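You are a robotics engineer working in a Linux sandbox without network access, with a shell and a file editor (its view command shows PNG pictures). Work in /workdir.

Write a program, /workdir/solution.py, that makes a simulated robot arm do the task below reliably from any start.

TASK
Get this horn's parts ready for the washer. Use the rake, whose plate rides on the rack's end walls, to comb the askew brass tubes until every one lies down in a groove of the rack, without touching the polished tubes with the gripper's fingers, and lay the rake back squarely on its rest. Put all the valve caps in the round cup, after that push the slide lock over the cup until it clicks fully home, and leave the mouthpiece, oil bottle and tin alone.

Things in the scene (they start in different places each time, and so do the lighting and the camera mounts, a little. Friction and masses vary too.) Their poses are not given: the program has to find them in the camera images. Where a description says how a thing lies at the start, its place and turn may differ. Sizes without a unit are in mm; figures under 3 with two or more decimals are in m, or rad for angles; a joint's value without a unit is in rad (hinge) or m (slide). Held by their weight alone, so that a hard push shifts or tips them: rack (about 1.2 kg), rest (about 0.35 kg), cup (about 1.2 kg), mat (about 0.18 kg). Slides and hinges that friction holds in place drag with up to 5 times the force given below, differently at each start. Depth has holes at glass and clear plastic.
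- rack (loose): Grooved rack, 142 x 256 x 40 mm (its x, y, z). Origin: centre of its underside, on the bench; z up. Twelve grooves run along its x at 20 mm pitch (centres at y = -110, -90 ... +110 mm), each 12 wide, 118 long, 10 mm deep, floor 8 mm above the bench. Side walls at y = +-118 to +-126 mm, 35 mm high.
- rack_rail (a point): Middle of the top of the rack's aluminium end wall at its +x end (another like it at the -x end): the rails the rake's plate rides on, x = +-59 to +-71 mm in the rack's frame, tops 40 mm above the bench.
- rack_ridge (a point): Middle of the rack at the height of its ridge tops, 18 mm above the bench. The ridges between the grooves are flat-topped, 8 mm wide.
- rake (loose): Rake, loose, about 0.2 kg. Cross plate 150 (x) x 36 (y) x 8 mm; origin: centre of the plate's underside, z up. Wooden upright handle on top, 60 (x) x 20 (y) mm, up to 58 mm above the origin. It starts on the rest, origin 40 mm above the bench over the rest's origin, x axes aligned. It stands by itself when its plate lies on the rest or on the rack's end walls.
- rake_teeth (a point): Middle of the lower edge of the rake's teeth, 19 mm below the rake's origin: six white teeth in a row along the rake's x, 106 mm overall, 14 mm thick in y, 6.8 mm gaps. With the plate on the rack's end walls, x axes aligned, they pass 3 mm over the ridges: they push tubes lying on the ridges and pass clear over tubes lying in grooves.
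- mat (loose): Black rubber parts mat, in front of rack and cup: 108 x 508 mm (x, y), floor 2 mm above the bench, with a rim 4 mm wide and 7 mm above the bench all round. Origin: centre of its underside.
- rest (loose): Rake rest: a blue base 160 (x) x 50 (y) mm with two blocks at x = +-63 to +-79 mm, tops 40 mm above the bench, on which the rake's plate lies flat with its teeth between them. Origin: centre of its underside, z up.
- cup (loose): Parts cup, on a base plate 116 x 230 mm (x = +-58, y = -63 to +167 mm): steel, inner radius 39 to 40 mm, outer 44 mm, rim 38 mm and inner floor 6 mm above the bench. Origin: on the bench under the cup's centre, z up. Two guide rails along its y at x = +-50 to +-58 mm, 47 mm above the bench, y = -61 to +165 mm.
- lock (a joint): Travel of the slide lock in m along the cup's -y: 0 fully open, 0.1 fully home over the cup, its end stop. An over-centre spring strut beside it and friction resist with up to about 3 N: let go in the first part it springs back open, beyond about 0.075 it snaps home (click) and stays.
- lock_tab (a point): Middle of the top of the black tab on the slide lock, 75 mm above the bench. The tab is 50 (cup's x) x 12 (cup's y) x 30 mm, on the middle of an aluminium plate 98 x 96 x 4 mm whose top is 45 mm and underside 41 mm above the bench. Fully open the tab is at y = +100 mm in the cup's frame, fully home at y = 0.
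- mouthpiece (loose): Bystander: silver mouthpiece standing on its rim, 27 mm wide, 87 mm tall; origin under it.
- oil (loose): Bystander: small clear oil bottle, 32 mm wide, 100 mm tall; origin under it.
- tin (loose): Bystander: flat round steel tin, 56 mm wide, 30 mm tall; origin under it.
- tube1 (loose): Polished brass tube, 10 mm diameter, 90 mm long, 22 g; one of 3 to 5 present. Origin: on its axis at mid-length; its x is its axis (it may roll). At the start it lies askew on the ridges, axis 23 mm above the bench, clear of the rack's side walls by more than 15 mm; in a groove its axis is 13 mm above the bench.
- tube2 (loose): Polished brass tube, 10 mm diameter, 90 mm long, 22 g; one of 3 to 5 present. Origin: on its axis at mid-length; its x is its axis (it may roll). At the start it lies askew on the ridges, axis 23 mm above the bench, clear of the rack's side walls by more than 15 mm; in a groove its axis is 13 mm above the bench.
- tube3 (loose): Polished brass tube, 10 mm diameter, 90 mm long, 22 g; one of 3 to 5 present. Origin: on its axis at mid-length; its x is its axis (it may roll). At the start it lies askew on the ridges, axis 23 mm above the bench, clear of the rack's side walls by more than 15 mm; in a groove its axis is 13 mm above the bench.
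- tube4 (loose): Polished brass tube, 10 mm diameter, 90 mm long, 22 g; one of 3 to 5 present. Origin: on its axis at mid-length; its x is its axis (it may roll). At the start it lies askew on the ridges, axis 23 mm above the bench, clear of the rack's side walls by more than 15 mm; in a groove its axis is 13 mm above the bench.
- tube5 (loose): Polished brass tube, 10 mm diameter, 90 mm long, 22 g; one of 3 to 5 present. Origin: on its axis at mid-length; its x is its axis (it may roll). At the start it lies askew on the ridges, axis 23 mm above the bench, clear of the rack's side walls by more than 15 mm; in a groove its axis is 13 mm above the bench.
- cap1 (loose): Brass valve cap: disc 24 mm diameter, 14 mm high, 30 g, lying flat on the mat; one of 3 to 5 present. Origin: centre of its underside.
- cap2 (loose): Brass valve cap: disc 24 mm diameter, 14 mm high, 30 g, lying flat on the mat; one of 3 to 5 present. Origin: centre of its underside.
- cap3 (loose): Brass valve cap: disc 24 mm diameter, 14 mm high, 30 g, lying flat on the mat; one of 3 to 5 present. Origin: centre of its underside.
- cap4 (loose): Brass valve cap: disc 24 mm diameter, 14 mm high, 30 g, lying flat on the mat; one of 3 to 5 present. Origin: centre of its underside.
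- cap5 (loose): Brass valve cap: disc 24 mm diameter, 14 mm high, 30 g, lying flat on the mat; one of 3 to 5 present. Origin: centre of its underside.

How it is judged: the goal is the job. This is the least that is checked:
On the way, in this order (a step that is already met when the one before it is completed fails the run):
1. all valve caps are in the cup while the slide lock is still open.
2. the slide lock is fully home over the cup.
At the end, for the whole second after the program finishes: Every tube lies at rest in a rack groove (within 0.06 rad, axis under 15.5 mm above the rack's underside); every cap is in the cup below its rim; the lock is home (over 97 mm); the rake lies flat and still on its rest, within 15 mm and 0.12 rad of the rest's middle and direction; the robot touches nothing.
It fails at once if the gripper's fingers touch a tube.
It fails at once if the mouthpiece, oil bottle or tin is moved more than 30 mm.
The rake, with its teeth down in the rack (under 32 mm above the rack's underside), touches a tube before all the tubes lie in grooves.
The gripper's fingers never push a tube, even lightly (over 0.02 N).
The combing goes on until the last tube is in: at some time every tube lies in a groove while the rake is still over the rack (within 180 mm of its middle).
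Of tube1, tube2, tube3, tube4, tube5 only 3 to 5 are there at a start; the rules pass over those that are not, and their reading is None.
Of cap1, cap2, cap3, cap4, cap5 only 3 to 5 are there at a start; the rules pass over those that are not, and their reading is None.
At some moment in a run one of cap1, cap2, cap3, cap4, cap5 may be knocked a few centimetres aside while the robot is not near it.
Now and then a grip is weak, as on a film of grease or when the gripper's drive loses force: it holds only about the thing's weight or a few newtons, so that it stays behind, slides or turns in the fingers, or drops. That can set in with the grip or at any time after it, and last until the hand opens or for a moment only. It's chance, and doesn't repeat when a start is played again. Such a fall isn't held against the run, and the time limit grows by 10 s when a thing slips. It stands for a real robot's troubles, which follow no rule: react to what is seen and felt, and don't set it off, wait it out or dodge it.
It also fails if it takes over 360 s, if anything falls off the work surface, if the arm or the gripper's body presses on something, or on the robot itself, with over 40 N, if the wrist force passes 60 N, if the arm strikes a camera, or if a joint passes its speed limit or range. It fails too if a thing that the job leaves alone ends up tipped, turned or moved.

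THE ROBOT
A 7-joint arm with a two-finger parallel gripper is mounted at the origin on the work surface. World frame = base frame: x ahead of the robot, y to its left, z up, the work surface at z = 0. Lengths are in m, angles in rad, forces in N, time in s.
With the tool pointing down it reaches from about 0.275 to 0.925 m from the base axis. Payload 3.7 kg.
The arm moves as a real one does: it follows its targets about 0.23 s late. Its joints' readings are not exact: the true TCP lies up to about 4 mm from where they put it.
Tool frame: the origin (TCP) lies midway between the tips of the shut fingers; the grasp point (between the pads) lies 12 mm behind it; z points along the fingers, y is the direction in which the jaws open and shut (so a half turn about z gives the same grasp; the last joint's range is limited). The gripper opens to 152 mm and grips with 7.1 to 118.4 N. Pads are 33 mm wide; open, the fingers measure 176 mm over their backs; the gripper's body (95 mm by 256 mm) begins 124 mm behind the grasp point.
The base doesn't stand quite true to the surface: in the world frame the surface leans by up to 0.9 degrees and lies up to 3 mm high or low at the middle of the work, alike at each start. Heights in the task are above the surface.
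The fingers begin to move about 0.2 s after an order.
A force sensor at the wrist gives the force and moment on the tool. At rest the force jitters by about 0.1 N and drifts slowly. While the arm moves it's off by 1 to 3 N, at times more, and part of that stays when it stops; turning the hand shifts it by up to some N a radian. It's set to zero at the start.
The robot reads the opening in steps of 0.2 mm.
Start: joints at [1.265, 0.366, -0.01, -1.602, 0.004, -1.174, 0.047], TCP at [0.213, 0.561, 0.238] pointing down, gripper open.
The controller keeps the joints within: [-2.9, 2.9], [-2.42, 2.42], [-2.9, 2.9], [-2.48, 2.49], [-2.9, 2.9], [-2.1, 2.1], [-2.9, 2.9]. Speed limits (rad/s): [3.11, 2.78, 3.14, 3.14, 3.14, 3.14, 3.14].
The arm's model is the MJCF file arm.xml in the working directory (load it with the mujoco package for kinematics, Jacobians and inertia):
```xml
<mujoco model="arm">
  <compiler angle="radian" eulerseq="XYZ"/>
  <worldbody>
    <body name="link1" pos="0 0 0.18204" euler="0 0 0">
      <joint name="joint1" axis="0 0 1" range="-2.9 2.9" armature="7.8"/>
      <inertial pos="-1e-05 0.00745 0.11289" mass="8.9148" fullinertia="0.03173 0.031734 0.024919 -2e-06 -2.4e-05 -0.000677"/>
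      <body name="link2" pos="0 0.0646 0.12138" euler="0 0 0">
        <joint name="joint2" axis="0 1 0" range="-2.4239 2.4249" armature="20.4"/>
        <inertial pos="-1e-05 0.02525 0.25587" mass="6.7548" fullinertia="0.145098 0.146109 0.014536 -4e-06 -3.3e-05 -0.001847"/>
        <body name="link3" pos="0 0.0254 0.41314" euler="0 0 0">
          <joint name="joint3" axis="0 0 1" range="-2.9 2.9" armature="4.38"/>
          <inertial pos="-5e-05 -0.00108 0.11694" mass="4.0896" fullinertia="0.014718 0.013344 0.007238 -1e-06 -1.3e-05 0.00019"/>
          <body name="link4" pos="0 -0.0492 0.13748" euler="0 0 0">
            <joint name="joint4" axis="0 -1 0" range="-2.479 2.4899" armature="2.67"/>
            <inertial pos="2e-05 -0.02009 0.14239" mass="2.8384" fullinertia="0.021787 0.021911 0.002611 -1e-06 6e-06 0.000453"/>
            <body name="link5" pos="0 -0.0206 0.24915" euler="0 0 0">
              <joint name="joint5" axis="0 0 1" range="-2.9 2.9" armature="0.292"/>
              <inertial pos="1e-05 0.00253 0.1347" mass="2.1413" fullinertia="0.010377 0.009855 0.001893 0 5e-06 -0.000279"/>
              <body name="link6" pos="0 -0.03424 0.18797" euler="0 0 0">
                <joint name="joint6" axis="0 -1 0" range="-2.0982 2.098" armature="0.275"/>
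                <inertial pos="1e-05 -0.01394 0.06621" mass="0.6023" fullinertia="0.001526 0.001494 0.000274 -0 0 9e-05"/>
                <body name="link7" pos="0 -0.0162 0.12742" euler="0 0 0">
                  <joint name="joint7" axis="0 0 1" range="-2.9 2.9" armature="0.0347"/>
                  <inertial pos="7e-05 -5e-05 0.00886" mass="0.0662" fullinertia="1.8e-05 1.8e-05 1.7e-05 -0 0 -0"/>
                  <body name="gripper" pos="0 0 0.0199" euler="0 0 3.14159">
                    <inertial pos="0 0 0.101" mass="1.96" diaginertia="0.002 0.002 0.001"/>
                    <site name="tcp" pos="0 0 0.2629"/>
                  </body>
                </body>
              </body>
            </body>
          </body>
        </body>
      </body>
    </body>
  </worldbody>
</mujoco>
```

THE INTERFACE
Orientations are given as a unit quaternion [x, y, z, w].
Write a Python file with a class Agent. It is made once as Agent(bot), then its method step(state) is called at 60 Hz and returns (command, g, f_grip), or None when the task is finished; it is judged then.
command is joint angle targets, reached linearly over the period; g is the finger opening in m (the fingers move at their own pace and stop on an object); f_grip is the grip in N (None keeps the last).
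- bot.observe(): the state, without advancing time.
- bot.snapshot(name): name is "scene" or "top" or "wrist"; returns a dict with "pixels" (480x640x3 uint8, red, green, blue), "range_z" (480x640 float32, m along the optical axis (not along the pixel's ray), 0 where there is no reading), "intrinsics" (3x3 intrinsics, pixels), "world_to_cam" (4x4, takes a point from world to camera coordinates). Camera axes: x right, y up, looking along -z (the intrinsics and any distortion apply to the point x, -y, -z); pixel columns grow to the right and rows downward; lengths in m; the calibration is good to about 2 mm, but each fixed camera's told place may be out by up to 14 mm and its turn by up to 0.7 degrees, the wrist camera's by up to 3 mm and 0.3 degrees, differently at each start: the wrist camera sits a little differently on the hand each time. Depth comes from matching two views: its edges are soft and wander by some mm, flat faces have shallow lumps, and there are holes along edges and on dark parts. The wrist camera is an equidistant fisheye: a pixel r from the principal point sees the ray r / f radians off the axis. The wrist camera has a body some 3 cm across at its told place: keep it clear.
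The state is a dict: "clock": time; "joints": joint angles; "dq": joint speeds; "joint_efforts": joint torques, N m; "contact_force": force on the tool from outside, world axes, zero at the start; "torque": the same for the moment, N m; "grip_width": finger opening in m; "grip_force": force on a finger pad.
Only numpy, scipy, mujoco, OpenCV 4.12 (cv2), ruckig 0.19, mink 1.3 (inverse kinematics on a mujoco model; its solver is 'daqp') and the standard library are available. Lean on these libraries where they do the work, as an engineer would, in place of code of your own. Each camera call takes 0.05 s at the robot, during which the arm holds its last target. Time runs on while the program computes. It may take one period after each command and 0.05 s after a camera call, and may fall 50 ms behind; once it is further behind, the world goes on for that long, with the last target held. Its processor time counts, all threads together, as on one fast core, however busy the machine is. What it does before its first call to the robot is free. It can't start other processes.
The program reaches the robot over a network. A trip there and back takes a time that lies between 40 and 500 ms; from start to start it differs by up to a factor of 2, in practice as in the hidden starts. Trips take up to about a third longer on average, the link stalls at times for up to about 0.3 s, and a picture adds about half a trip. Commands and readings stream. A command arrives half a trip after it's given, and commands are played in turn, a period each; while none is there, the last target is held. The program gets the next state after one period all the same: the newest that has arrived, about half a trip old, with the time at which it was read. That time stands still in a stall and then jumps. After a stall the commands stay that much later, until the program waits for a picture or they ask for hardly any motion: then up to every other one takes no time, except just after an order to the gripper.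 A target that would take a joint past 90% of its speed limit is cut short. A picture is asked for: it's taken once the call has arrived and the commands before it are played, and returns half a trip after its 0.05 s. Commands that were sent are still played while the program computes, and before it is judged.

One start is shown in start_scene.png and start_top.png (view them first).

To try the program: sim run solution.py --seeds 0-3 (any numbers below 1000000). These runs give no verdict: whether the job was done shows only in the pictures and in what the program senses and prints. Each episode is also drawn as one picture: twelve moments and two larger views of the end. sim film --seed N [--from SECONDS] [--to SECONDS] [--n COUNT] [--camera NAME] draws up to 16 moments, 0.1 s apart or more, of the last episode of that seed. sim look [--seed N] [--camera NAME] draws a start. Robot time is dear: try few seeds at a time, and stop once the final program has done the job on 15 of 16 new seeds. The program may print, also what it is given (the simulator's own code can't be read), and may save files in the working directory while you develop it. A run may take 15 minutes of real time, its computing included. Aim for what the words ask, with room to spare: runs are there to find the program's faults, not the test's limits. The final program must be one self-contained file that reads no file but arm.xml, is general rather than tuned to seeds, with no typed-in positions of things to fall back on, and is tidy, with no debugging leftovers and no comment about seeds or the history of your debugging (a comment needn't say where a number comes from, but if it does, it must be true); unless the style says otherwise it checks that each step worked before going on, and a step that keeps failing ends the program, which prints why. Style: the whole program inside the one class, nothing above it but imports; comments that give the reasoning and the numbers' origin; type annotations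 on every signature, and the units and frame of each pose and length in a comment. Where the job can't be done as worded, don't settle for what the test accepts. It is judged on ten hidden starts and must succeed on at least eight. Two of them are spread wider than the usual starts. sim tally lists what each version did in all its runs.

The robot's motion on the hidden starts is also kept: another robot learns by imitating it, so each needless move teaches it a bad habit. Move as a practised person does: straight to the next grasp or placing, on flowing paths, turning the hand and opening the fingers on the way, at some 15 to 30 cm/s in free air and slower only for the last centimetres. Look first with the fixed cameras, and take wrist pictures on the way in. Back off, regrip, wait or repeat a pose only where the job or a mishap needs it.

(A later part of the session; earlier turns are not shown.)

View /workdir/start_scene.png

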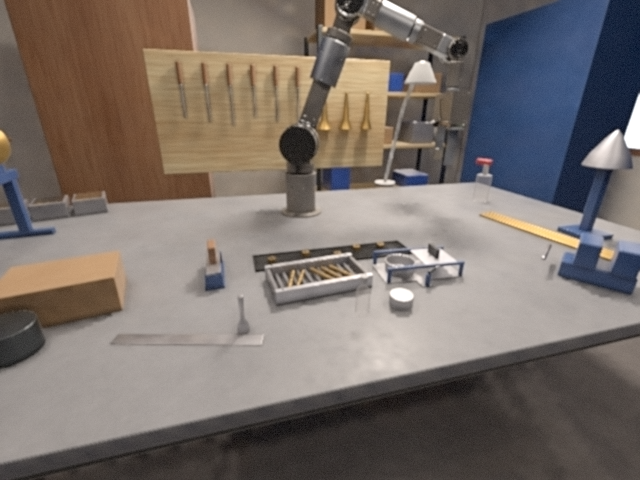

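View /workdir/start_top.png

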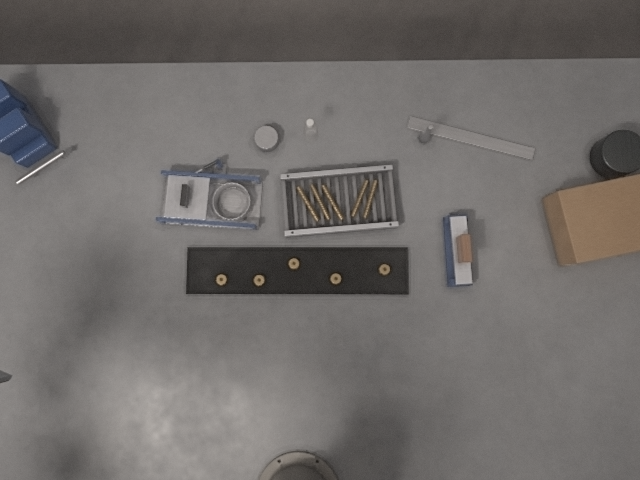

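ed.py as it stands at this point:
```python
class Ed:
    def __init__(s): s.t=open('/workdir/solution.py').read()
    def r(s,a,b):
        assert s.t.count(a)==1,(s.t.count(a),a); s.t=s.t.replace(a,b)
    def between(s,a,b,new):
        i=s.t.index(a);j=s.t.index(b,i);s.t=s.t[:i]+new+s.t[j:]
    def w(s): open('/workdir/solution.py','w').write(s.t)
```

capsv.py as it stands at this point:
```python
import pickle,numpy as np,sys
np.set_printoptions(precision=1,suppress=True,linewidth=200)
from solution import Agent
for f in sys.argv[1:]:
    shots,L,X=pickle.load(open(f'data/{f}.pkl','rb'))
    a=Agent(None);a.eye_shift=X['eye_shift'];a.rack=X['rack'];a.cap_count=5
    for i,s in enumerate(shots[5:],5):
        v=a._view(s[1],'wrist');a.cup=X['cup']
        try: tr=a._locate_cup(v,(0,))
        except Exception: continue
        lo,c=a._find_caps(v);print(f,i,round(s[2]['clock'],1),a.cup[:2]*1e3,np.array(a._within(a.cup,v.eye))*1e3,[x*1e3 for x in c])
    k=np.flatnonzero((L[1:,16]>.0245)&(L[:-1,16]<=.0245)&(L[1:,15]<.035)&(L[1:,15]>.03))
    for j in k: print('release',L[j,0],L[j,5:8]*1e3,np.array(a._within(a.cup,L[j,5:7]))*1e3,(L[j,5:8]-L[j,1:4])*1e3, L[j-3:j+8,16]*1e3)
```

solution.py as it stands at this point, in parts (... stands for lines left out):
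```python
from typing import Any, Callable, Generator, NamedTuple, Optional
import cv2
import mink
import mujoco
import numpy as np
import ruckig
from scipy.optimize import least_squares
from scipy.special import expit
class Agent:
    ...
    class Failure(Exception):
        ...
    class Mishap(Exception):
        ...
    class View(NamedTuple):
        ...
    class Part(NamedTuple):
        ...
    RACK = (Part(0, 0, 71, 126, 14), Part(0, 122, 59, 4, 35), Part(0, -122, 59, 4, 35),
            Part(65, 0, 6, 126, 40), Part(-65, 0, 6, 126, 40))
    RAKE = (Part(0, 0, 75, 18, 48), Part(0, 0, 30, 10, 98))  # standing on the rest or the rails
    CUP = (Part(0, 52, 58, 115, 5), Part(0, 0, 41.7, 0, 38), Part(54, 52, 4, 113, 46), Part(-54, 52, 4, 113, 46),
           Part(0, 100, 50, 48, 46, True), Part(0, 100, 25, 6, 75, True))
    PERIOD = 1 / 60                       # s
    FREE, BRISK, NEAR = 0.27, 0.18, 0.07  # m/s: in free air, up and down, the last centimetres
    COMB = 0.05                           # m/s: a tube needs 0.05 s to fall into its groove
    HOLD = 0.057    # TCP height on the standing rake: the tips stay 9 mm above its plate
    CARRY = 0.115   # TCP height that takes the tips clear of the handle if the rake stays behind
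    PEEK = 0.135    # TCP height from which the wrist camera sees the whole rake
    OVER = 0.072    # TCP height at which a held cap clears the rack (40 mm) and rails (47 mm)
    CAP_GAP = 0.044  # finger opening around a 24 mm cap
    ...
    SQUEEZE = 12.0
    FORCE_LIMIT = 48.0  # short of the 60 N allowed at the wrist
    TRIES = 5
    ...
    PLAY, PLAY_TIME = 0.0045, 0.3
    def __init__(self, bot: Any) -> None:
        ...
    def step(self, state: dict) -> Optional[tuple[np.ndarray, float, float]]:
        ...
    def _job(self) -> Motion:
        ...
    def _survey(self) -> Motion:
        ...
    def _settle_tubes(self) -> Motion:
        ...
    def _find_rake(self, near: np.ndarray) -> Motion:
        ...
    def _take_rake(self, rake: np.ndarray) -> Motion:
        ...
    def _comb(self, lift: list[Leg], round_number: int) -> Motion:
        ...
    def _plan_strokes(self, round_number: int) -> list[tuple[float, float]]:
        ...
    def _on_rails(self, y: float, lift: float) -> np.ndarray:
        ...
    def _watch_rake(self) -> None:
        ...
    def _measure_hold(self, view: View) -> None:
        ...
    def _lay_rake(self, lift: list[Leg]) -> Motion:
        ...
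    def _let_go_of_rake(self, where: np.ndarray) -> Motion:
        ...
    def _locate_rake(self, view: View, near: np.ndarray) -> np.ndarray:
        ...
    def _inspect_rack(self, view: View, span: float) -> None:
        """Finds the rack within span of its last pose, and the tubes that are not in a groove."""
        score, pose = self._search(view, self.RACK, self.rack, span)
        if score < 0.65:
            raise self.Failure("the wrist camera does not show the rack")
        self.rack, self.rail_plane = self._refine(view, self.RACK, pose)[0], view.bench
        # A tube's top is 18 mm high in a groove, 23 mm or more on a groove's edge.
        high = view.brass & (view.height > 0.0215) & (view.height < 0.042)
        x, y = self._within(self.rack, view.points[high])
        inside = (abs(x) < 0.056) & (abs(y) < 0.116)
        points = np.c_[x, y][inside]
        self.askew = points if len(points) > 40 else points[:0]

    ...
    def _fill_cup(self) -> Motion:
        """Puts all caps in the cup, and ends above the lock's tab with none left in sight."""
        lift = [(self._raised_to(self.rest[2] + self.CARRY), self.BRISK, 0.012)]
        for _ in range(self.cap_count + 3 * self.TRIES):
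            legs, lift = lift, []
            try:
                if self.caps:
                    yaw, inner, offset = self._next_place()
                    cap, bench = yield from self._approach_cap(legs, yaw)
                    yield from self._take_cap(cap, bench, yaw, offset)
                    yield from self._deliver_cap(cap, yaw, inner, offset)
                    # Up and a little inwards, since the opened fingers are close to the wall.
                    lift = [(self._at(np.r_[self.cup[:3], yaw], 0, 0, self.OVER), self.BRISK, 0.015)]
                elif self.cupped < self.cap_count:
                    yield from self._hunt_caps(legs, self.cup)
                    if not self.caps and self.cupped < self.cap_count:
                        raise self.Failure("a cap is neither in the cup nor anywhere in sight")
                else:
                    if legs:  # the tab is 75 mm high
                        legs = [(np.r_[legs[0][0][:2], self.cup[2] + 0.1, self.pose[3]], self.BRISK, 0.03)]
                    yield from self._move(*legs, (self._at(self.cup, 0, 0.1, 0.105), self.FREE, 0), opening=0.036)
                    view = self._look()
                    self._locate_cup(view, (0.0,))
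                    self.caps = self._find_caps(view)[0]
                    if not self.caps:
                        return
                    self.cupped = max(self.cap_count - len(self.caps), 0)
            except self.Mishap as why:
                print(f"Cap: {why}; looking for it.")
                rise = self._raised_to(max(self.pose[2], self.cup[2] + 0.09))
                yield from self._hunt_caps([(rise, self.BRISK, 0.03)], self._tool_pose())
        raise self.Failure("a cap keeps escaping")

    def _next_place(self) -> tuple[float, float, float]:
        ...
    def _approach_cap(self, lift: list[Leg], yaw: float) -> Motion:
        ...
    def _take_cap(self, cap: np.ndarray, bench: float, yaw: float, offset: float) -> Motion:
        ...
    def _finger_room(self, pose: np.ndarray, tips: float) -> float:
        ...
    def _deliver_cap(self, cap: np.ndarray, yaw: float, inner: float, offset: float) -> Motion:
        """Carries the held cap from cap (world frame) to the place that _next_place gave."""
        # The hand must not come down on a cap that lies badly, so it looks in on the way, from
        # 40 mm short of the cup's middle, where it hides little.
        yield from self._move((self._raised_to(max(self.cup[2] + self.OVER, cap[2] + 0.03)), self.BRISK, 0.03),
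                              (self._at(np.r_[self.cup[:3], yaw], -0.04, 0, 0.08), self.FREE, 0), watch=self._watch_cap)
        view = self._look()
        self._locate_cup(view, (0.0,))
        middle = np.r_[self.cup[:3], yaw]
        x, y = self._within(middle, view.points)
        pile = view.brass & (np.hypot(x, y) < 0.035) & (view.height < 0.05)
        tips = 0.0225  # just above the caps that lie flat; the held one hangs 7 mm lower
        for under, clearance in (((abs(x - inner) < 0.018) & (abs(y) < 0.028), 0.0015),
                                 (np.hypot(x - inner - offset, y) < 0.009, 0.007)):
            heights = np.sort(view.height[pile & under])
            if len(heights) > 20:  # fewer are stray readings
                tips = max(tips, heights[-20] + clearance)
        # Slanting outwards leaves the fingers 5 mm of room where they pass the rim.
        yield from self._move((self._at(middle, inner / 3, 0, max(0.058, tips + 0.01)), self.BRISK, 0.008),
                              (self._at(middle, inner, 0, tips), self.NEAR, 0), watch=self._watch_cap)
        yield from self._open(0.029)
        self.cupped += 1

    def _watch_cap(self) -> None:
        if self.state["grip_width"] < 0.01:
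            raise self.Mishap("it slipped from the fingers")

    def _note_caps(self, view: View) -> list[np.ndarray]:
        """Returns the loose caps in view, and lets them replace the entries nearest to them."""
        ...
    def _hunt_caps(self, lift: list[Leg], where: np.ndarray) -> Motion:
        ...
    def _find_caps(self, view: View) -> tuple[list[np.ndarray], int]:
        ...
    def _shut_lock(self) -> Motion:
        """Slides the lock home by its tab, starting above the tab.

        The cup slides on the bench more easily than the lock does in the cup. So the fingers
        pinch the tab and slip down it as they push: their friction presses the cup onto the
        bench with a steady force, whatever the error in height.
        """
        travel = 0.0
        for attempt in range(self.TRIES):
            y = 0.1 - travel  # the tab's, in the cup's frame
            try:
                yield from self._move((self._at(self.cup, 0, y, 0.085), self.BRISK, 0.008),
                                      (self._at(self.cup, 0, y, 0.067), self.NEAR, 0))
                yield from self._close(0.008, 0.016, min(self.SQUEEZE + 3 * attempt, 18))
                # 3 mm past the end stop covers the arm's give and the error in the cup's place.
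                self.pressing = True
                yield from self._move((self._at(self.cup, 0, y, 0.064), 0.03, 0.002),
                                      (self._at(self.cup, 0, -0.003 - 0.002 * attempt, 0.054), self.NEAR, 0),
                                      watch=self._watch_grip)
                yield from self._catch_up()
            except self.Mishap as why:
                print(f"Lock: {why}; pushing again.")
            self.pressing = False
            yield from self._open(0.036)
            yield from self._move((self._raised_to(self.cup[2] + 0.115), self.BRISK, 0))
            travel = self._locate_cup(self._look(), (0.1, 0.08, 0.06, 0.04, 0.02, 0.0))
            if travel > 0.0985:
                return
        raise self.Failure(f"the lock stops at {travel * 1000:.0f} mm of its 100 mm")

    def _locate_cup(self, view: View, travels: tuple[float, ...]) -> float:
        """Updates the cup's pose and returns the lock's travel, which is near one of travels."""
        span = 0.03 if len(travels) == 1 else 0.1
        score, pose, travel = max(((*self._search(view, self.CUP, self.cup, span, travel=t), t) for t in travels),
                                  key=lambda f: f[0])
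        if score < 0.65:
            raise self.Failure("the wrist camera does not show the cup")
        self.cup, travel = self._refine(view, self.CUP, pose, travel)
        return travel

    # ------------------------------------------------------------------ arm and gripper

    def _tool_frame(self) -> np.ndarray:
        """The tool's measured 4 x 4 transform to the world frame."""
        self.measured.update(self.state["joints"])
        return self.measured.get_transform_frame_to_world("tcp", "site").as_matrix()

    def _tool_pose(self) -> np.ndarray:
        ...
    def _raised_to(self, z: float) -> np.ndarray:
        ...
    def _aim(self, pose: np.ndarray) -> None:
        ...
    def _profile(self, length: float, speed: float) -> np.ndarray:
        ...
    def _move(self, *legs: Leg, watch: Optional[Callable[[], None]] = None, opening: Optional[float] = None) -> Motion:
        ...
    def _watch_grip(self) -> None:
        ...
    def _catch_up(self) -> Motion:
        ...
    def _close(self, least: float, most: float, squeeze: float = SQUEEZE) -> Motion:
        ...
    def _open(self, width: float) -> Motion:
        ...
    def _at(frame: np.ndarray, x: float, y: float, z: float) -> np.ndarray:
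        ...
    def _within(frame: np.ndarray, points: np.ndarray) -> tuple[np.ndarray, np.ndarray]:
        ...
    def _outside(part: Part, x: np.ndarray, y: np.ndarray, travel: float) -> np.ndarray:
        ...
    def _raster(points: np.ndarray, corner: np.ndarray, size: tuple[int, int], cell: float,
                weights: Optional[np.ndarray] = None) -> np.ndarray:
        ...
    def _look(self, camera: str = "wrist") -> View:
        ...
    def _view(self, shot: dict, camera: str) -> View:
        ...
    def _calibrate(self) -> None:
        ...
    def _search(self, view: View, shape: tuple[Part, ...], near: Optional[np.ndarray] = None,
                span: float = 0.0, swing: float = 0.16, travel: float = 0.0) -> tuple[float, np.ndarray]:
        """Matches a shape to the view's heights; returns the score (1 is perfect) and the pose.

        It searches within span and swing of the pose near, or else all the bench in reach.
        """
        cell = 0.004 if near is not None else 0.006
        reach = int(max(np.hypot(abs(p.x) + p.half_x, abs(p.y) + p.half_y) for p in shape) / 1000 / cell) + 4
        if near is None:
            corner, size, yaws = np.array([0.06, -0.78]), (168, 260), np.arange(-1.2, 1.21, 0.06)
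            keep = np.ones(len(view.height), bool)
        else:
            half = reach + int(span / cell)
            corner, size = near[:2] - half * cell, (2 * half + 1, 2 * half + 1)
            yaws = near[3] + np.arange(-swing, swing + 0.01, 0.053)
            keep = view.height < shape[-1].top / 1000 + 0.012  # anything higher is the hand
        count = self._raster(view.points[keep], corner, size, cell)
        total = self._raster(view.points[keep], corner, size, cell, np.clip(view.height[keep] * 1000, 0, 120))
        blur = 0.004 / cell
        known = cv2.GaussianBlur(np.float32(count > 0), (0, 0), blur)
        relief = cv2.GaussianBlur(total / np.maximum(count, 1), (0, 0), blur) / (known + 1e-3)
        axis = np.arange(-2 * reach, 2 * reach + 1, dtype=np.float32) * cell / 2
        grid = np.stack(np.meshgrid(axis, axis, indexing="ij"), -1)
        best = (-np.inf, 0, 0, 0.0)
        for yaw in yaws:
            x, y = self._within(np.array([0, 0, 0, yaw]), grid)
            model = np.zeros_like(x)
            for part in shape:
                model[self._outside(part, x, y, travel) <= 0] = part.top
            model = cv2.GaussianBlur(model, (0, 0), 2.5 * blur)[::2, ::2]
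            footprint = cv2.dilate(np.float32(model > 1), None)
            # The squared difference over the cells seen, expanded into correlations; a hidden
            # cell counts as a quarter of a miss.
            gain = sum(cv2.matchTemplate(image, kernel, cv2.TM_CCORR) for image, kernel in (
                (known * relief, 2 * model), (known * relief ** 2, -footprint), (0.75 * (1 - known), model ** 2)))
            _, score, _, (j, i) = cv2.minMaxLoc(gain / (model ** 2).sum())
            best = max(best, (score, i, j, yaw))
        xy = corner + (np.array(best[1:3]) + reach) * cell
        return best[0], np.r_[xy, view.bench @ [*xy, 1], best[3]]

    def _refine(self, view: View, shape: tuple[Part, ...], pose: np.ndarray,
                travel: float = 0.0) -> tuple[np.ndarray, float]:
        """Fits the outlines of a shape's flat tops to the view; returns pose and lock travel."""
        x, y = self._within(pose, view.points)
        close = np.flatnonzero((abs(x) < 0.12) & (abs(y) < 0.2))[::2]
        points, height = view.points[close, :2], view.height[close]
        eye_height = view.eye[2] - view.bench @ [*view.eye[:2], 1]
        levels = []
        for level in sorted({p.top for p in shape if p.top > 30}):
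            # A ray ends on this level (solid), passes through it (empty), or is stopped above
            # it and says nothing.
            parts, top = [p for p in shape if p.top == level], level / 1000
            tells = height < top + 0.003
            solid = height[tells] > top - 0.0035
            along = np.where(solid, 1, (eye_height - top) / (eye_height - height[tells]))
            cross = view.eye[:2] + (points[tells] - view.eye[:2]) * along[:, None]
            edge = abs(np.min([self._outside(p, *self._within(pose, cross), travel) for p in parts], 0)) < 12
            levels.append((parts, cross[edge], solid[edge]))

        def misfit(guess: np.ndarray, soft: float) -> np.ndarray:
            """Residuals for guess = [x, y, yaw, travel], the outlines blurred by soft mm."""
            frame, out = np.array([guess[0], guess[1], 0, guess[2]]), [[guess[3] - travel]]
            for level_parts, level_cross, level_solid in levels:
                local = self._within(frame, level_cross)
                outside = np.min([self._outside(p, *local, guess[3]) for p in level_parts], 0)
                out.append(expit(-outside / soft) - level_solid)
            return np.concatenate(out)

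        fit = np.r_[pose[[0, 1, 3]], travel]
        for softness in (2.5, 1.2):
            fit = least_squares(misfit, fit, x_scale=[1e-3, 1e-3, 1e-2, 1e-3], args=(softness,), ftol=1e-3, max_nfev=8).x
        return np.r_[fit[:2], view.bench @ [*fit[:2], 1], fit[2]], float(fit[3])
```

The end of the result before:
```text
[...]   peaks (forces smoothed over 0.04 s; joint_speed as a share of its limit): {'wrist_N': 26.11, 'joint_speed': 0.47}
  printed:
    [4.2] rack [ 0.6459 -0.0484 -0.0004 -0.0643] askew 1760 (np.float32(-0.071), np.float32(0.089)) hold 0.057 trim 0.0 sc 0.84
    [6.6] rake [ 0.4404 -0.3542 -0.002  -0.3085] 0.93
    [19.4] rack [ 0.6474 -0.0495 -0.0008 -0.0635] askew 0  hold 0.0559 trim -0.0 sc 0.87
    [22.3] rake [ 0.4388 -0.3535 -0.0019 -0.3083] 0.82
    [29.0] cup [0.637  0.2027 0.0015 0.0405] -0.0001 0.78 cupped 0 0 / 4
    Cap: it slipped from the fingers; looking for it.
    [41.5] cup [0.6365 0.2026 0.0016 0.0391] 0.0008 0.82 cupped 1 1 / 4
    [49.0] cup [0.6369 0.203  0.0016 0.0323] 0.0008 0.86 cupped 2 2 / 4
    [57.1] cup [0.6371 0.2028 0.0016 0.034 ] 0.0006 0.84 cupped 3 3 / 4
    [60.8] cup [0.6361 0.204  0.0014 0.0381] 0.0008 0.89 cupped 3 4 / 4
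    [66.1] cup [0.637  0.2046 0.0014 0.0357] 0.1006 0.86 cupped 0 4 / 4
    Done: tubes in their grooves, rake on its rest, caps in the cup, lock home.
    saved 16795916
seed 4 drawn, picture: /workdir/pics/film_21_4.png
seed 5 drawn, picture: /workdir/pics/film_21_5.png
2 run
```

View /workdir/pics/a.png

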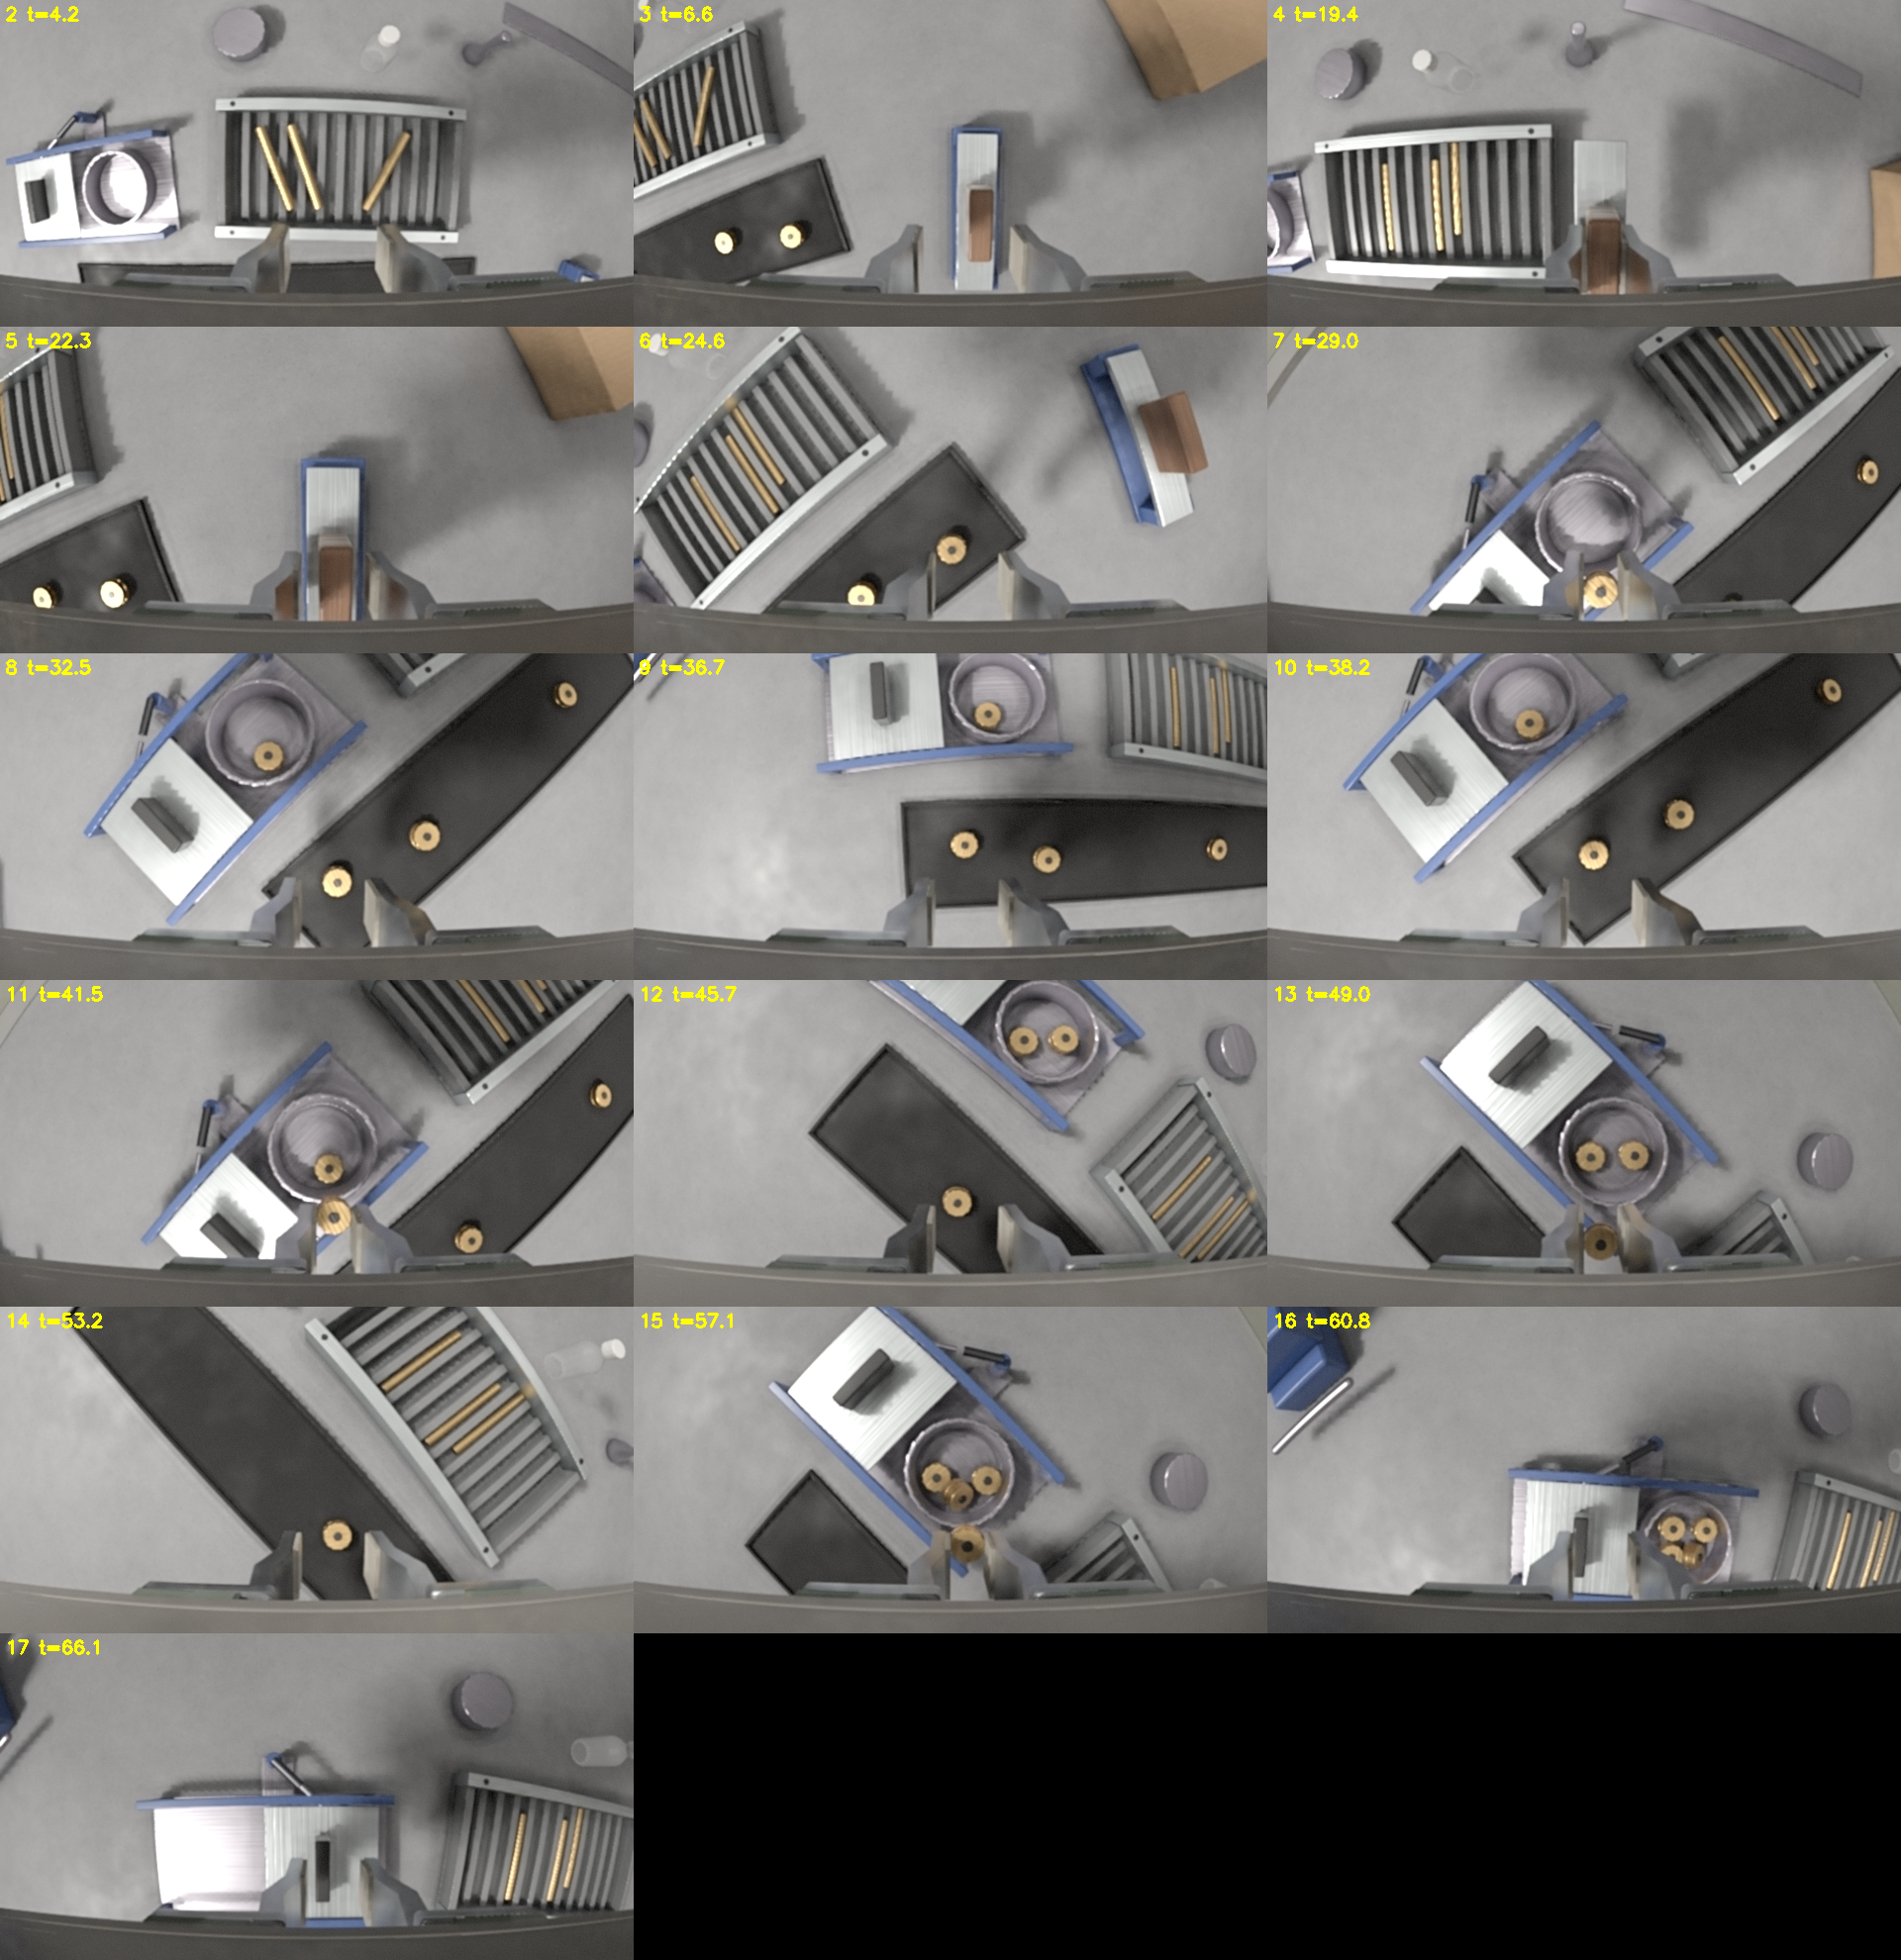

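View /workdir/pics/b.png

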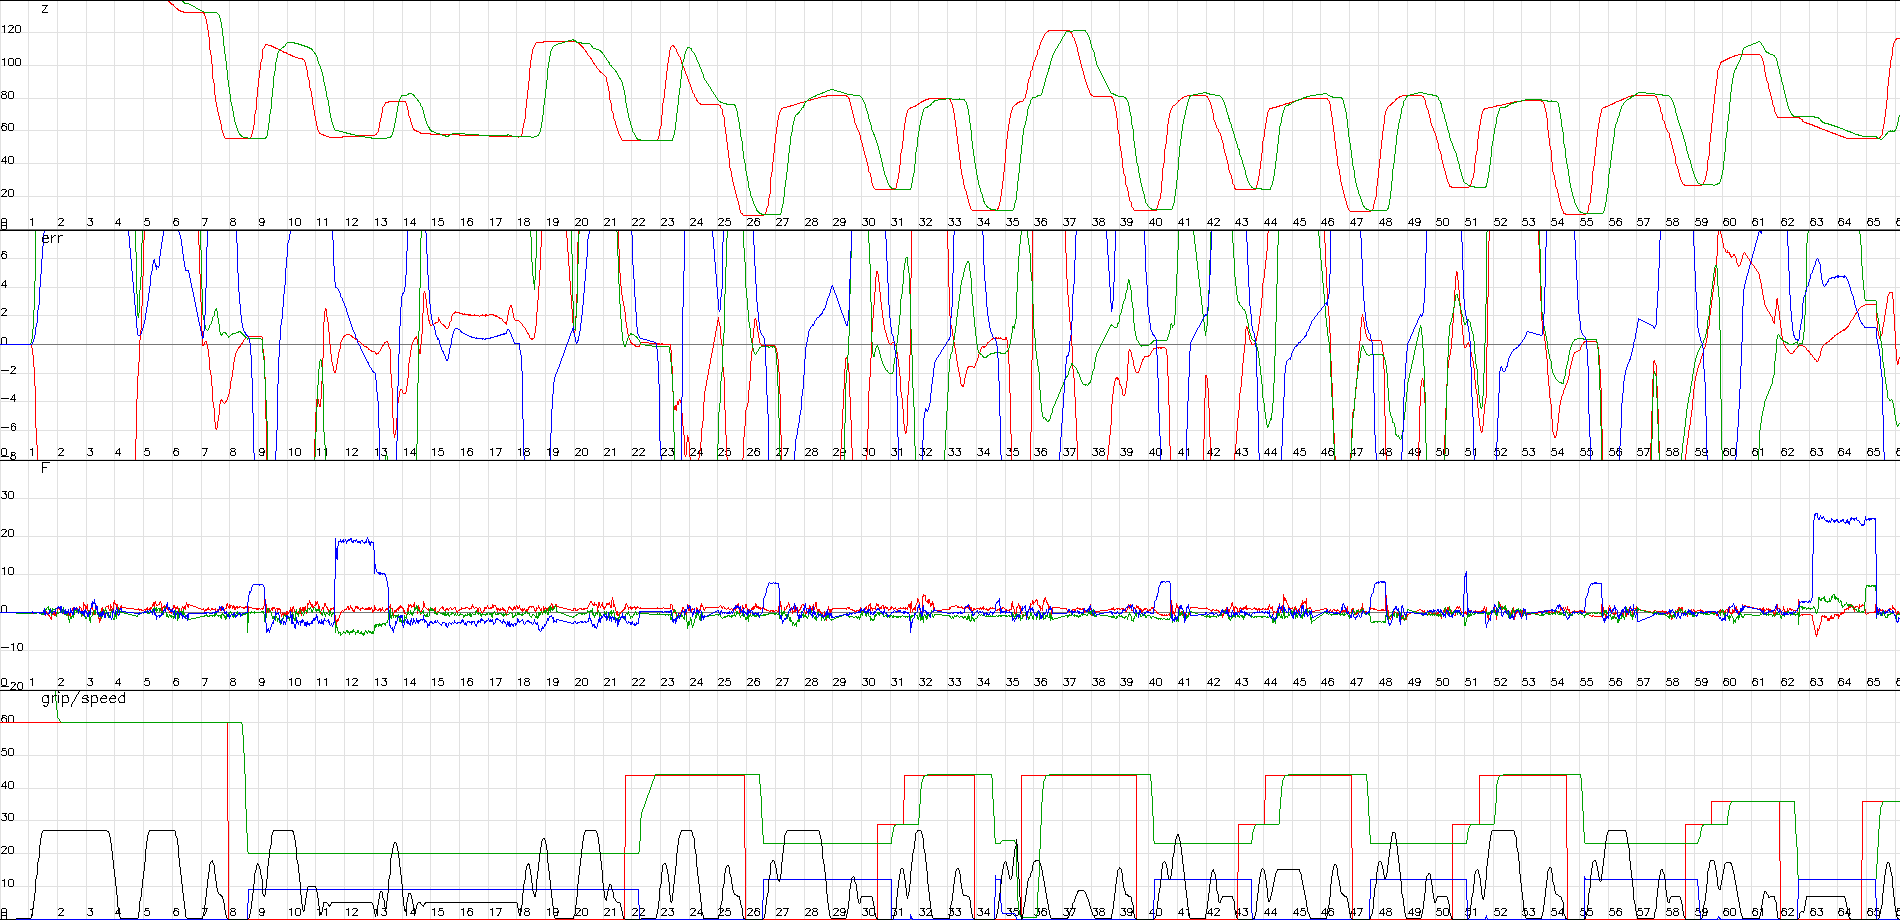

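```bash
cd /workdir; cat > path.py <<'E'
import pickle,numpy as np,sys
np.set_printoptions(precision=1,suppress=True,linewidth=200)
from solution import Agent
for f in sys.argv[1:]:
    shots,L,X=pickle.load(open(f'data/{f}.pkl','rb'))
    k=np.flatnonzero((L[1:,16]>.0245)&(L[:-1,16]<=.0245)&(abs(L[1:,15]-.029)<.002))
    for j in k:
        F=L[j,1:5];S=L[j-70:j+1];o=[]
        for z in (.025,.0155,.010,.005,0):
            i=np.argmax(S[:,7]-F[2]<z) if z else -1;o.append(np.array(Agent._within(F,S[i,5:7]))*1e3)
        U=L[j:j+70];i=np.argmax(U[:,7]-F[2]>.016)
        print(f'{L[j,0]:.1f} yaw {F[3]:.2f} z {(F[2]-X["cup"][2])*1e3:.1f}',*o,'dz %.1f'%((L[j,7]-F[2])*1e3),'Fmax',np.abs(L[j-40:j+50,9:12]).max(0),'exit',np.array(Agent._within(F,U[i,5:7]))*1e3,round(U[i,16]*1e3))
E
python path.py 16795916
python - <<'E'
from ed import Ed
e=Ed()
e.r("""
    PERIOD =""","""    RIM = (Part(0, -6, 48, 54, 5), CUP[1])  # what is in view however the hand is turned

    PERIOD =""")
e.between("    def _locate_cup(","    # ------------------------------------------------------------------ arm",'''    def _locate_lock(self, view: View) -> float:
        """Updates the cup's pose after a push and returns the lock's travel."""
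        score, pose, travel = max(((*self._search(view, self.CUP, self.cup, 0.1, 0.16, t), t)
                                   for t in np.linspace(0, 0.1, 6)), key=lambda found: found[0])
        if score < 0.65:
            raise self.Failure("the wrist camera does not show the lock")
        self.cup, travel = self._refine(view, self.CUP, pose, travel)
        return travel

''')
e.r("self._locate_cup(self._look(), (0.1, 0.08, 0.06, 0.04, 0.02, 0.0))","self._locate_lock(self._look())")
e.t=e.t.replace("self._locate_cup(view, (0.0,))","self._locate_cup(view)")
e.r("    def _watch_cap(",'''    def _locate_cup(self, view: View) -> None:
        """Updates the open cup's pose, and makes sure that its rim is where that says."""
        self.cup = self._refine(view, self.CUP, self._search(view, self.RIM, self.cup, 0.03, 0)[1])[0]
        radius = np.hypot(*self._within(self.cup, view.points[abs(view.height - 0.037) < 0.003]))
        on_rim = abs(radius[(radius > 0.028) & (radius < 0.049)] - 0.0417) < 0.003
        if on_rim.sum() < 100 or on_rim.mean() < 0.7:
            raise self.Failure("the wrist camera does not show the cup's rim")

    def _watch_cap(''')
e.r('''travel: float = 0.0) -> tuple[np.ndarray, float]:
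        """Fits the outlines of a shape's flat tops to the view; returns pose and lock travel."""
''','''travel: Optional[float] = None) -> tuple[np.ndarray, float]:
        """Fits the outlines of a shape's flat tops to the view; returns pose and lock travel.

        The travel is fitted too if a first guess is given, and is otherwise held at 0.
        """
        held, travel = travel is None, travel or 0.0
''')
e.r("[[guess[3] - travel]]","[[(guess[3] - travel) * (1e5 if held else 1)]]")
e.r("span: float = 0.0, swing: float = 0.16,","span: float = 0.0, swing: float = 0.0,")
e.r("self._search(view, self.RACK, self.rack, span)","self._search(view, self.RACK, self.rack, span, 0.16)")
e.w()
E
cat > off2.py <<'E'
import pickle,numpy as np,sys
np.set_printoptions(precision=4,suppress=True,linewidth=200)
from solution import Agent
r=np.random.default_rng(0)
for f,idx in (('16795916',(7,11,13,15,16)),('16339800',(7,12,13)),('16315780',(7,11)),('16072484',(7,12))):
    shots,L,X=pickle.load(open(f'data/{f}.pkl','rb'));a=Agent(None);a.eye_shift=X['eye_shift']
    for i in idx:
        v=a._view(shots[i][1],'wrist');o=[]
        for k in range(6):
            a.cup=X['cup']+np.r_[r.uniform(-.01,.01,2),0,r.uniform(-.05,.05)]
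            w=v
            if k>2:
                m=a._within(X['cup'],v.points)[1]<.062;w=v._replace(points=v.points[m],height=v.height[m],brass=v.brass[m])
            try:a._locate_cup(w)
            except Exception as ex: print(ex)
            o.append(a.cup)
        radius=np.hypot(*a._within(a.cup,v.points[abs(v.height-.037)<.003]));on=abs(radius[(radius>.028)&(radius<.049)]-.0417)<.003
        a.cup=a.cup+[0,.004,0,0];radius=np.hypot(*a._within(a.cup,v.points[abs(v.height-.037)<.003]));on2=abs(radius[(radius>.028)&(radius<.049)]-.0417)<.003
        print(f,i,np.mean(o,0),np.ptp(o,axis=0),on.sum(),on.mean().round(2),on2.mean().round(2))
E
python off2.py
```

```text
31.1 yaw -0.72 z 22.6 [3.4 2.5] [2.3 0.3] [ 1.9 -0.5] [ 1.6 -1.2] [ 1.4 -1.5] dz 0.8 Fmax [2.8 2.1 5.2] exit [ 1.2 -1.1] 29
43.6 yaw -0.74 z 22.7 [-5.4 -1. ] [-2.4  1.1] [-0.8  2.2] [-0.3  1.4] [-0.3  0.3] dz 1.4 Fmax [2.6 2.9 2. ] exit [-3.8 -3.3] 29
51.1 yaw 0.82 z 24.2 [2.7 0.3] [ 5.2 -0.9] [ 3.5 -0. ] [1.7 0.8] [1.  1.1] dz 1.9 Fmax [ 1.9  3.4 10.9] exit [1.9 0.8] 29
59.1 yaw 0.82 z 25.4 [-9.2  2.1] [-6.2  1.8] [-4.4  1.4] [-2.5  1. ] [-1.6  0.9] dz 1.3 Fmax [1.4 1.1 2. ] exit [-0.4  0.6] 29
the wrist camera does not show the cup's rim
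the wrist camera does not show the cup's rim
the wrist camera does not show the cup's rim
the wrist camera does not show the cup's rim
the wrist camera does not show the cup's rim
the wrist camera does not show the cup's rim
16795916 7 [ 0.6197  0.2004  0.0015 -0.004 ] [0.0433 0.0263 0.0002 0.2223] 76 0.26 0.37
the wrist camera does not show the cup's rim
the wrist camera does not show the cup's rim
the wrist camera does not show the cup's rim
the wrist camera does not show the cup's rim
the wrist camera does not show the cup's rim
the wrist camera does not show the cup's rim
16795916 11 [ 0.6171  0.2024  0.0016 -0.0161] [0.0057 0.0066 0.0001 0.092 ] 171 0.33 0.32
the wrist camera does not show the cup's rim
the wrist camera does not show the cup's rim
the wrist camera does not show the cup's rim
the wrist camera does not show the cup's rim
the wrist camera does not show the cup's rim
the wrist camera does not show the cup's rim
16795916 13 [ 0.6117  0.2056  0.0017 -0.0593] [0.0158 0.0067 0.0001 0.0846] 101 0.26 0.32
the wrist camera does not show the cup's rim
the wrist camera does not show the cup's rim
the wrist camera does not show the cup's rim
the wrist camera does not show the cup's rim
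the wrist camera does not show the cup's rim
the wrist camera does not show the cup's rim
16795916 15 [0.6421 0.2021 0.0016 0.0309] [0.0492 0.0093 0.0001 0.1315] 142 0.35 0.25
the wrist camera does not show the cup's rim
the wrist camera does not show the cup's rim
the wrist camera does not show the cup's rim
the wrist camera does not show the cup's rim
the wrist camera does not show the cup's rim
the wrist camera does not show the cup's rim
16795916 16 [ 0.6126  0.2029  0.0014 -0.0019] [0.0136 0.0084 0.0001 0.1574] 68 0.28 0.37
the wrist camera does not show the cup's rim
the wrist camera does not show the cup's rim
the wrist camera does not show the cup's rim
16339800 7 [ 0.6035  0.2639  0.0022 -0.0275] [0.0125 0.0031 0.     0.0756] 252 0.26 0.26
the wrist camera does not show the cup's rim
the wrist camera does not show the cup's rim
the wrist camera does not show the cup's rim
16339800 12 [ 0.5801  0.2689  0.0021 -0.1108] [0.0357 0.0073 0.0001 0.1611] 825 0.95 0.49
the wrist camera does not show the cup's rim
the wrist camera does not show the cup's rim
the wrist camera does not show the cup's rim
the wrist camera does not show the cup's rim
the wrist camera does not show the cup's rim
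the wrist camera does not show the cup's rim
16339800 13 [ 0.5827  0.2686  0.0023 -0.1441] [0.005  0.0035 0.     0.0685] 64 0.21 0.24
the wrist camera does not show the cup's rim
the wrist camera does not show the cup's rim
the wrist camera does not show the cup's rim
the wrist camera does not show the cup's rim
the wrist camera does not show the cup's rim
the wrist camera does not show the cup's rim
16315780 7 [0.6178 0.2112 0.0022 0.0148] [0.0419 0.0117 0.0002 0.2271] 95 0.35 0.3
the wrist camera does not show the cup's rim
16315780 11 [0.624  0.2139 0.0019 0.045 ] [0.0305 0.0015 0.0001 0.0842] 767 0.96 0.46
the wrist camera does not show the cup's rim
the wrist camera does not show the cup's rim
the wrist camera does not show the cup's rim
the wrist camera does not show the cup's rim
the wrist camera does not show the cup's rim
the wrist camera does not show the cup's rim
16072484 7 [ 0.5776  0.2656  0.0026 -0.0025] [0.0052 0.0058 0.0001 0.136 ] 240 0.33 0.33
16072484 12 [ 0.5633  0.2689  0.0023 -0.0356] [0.0006 0.0011 0.     0.011 ] 796 0.96 0.45
```

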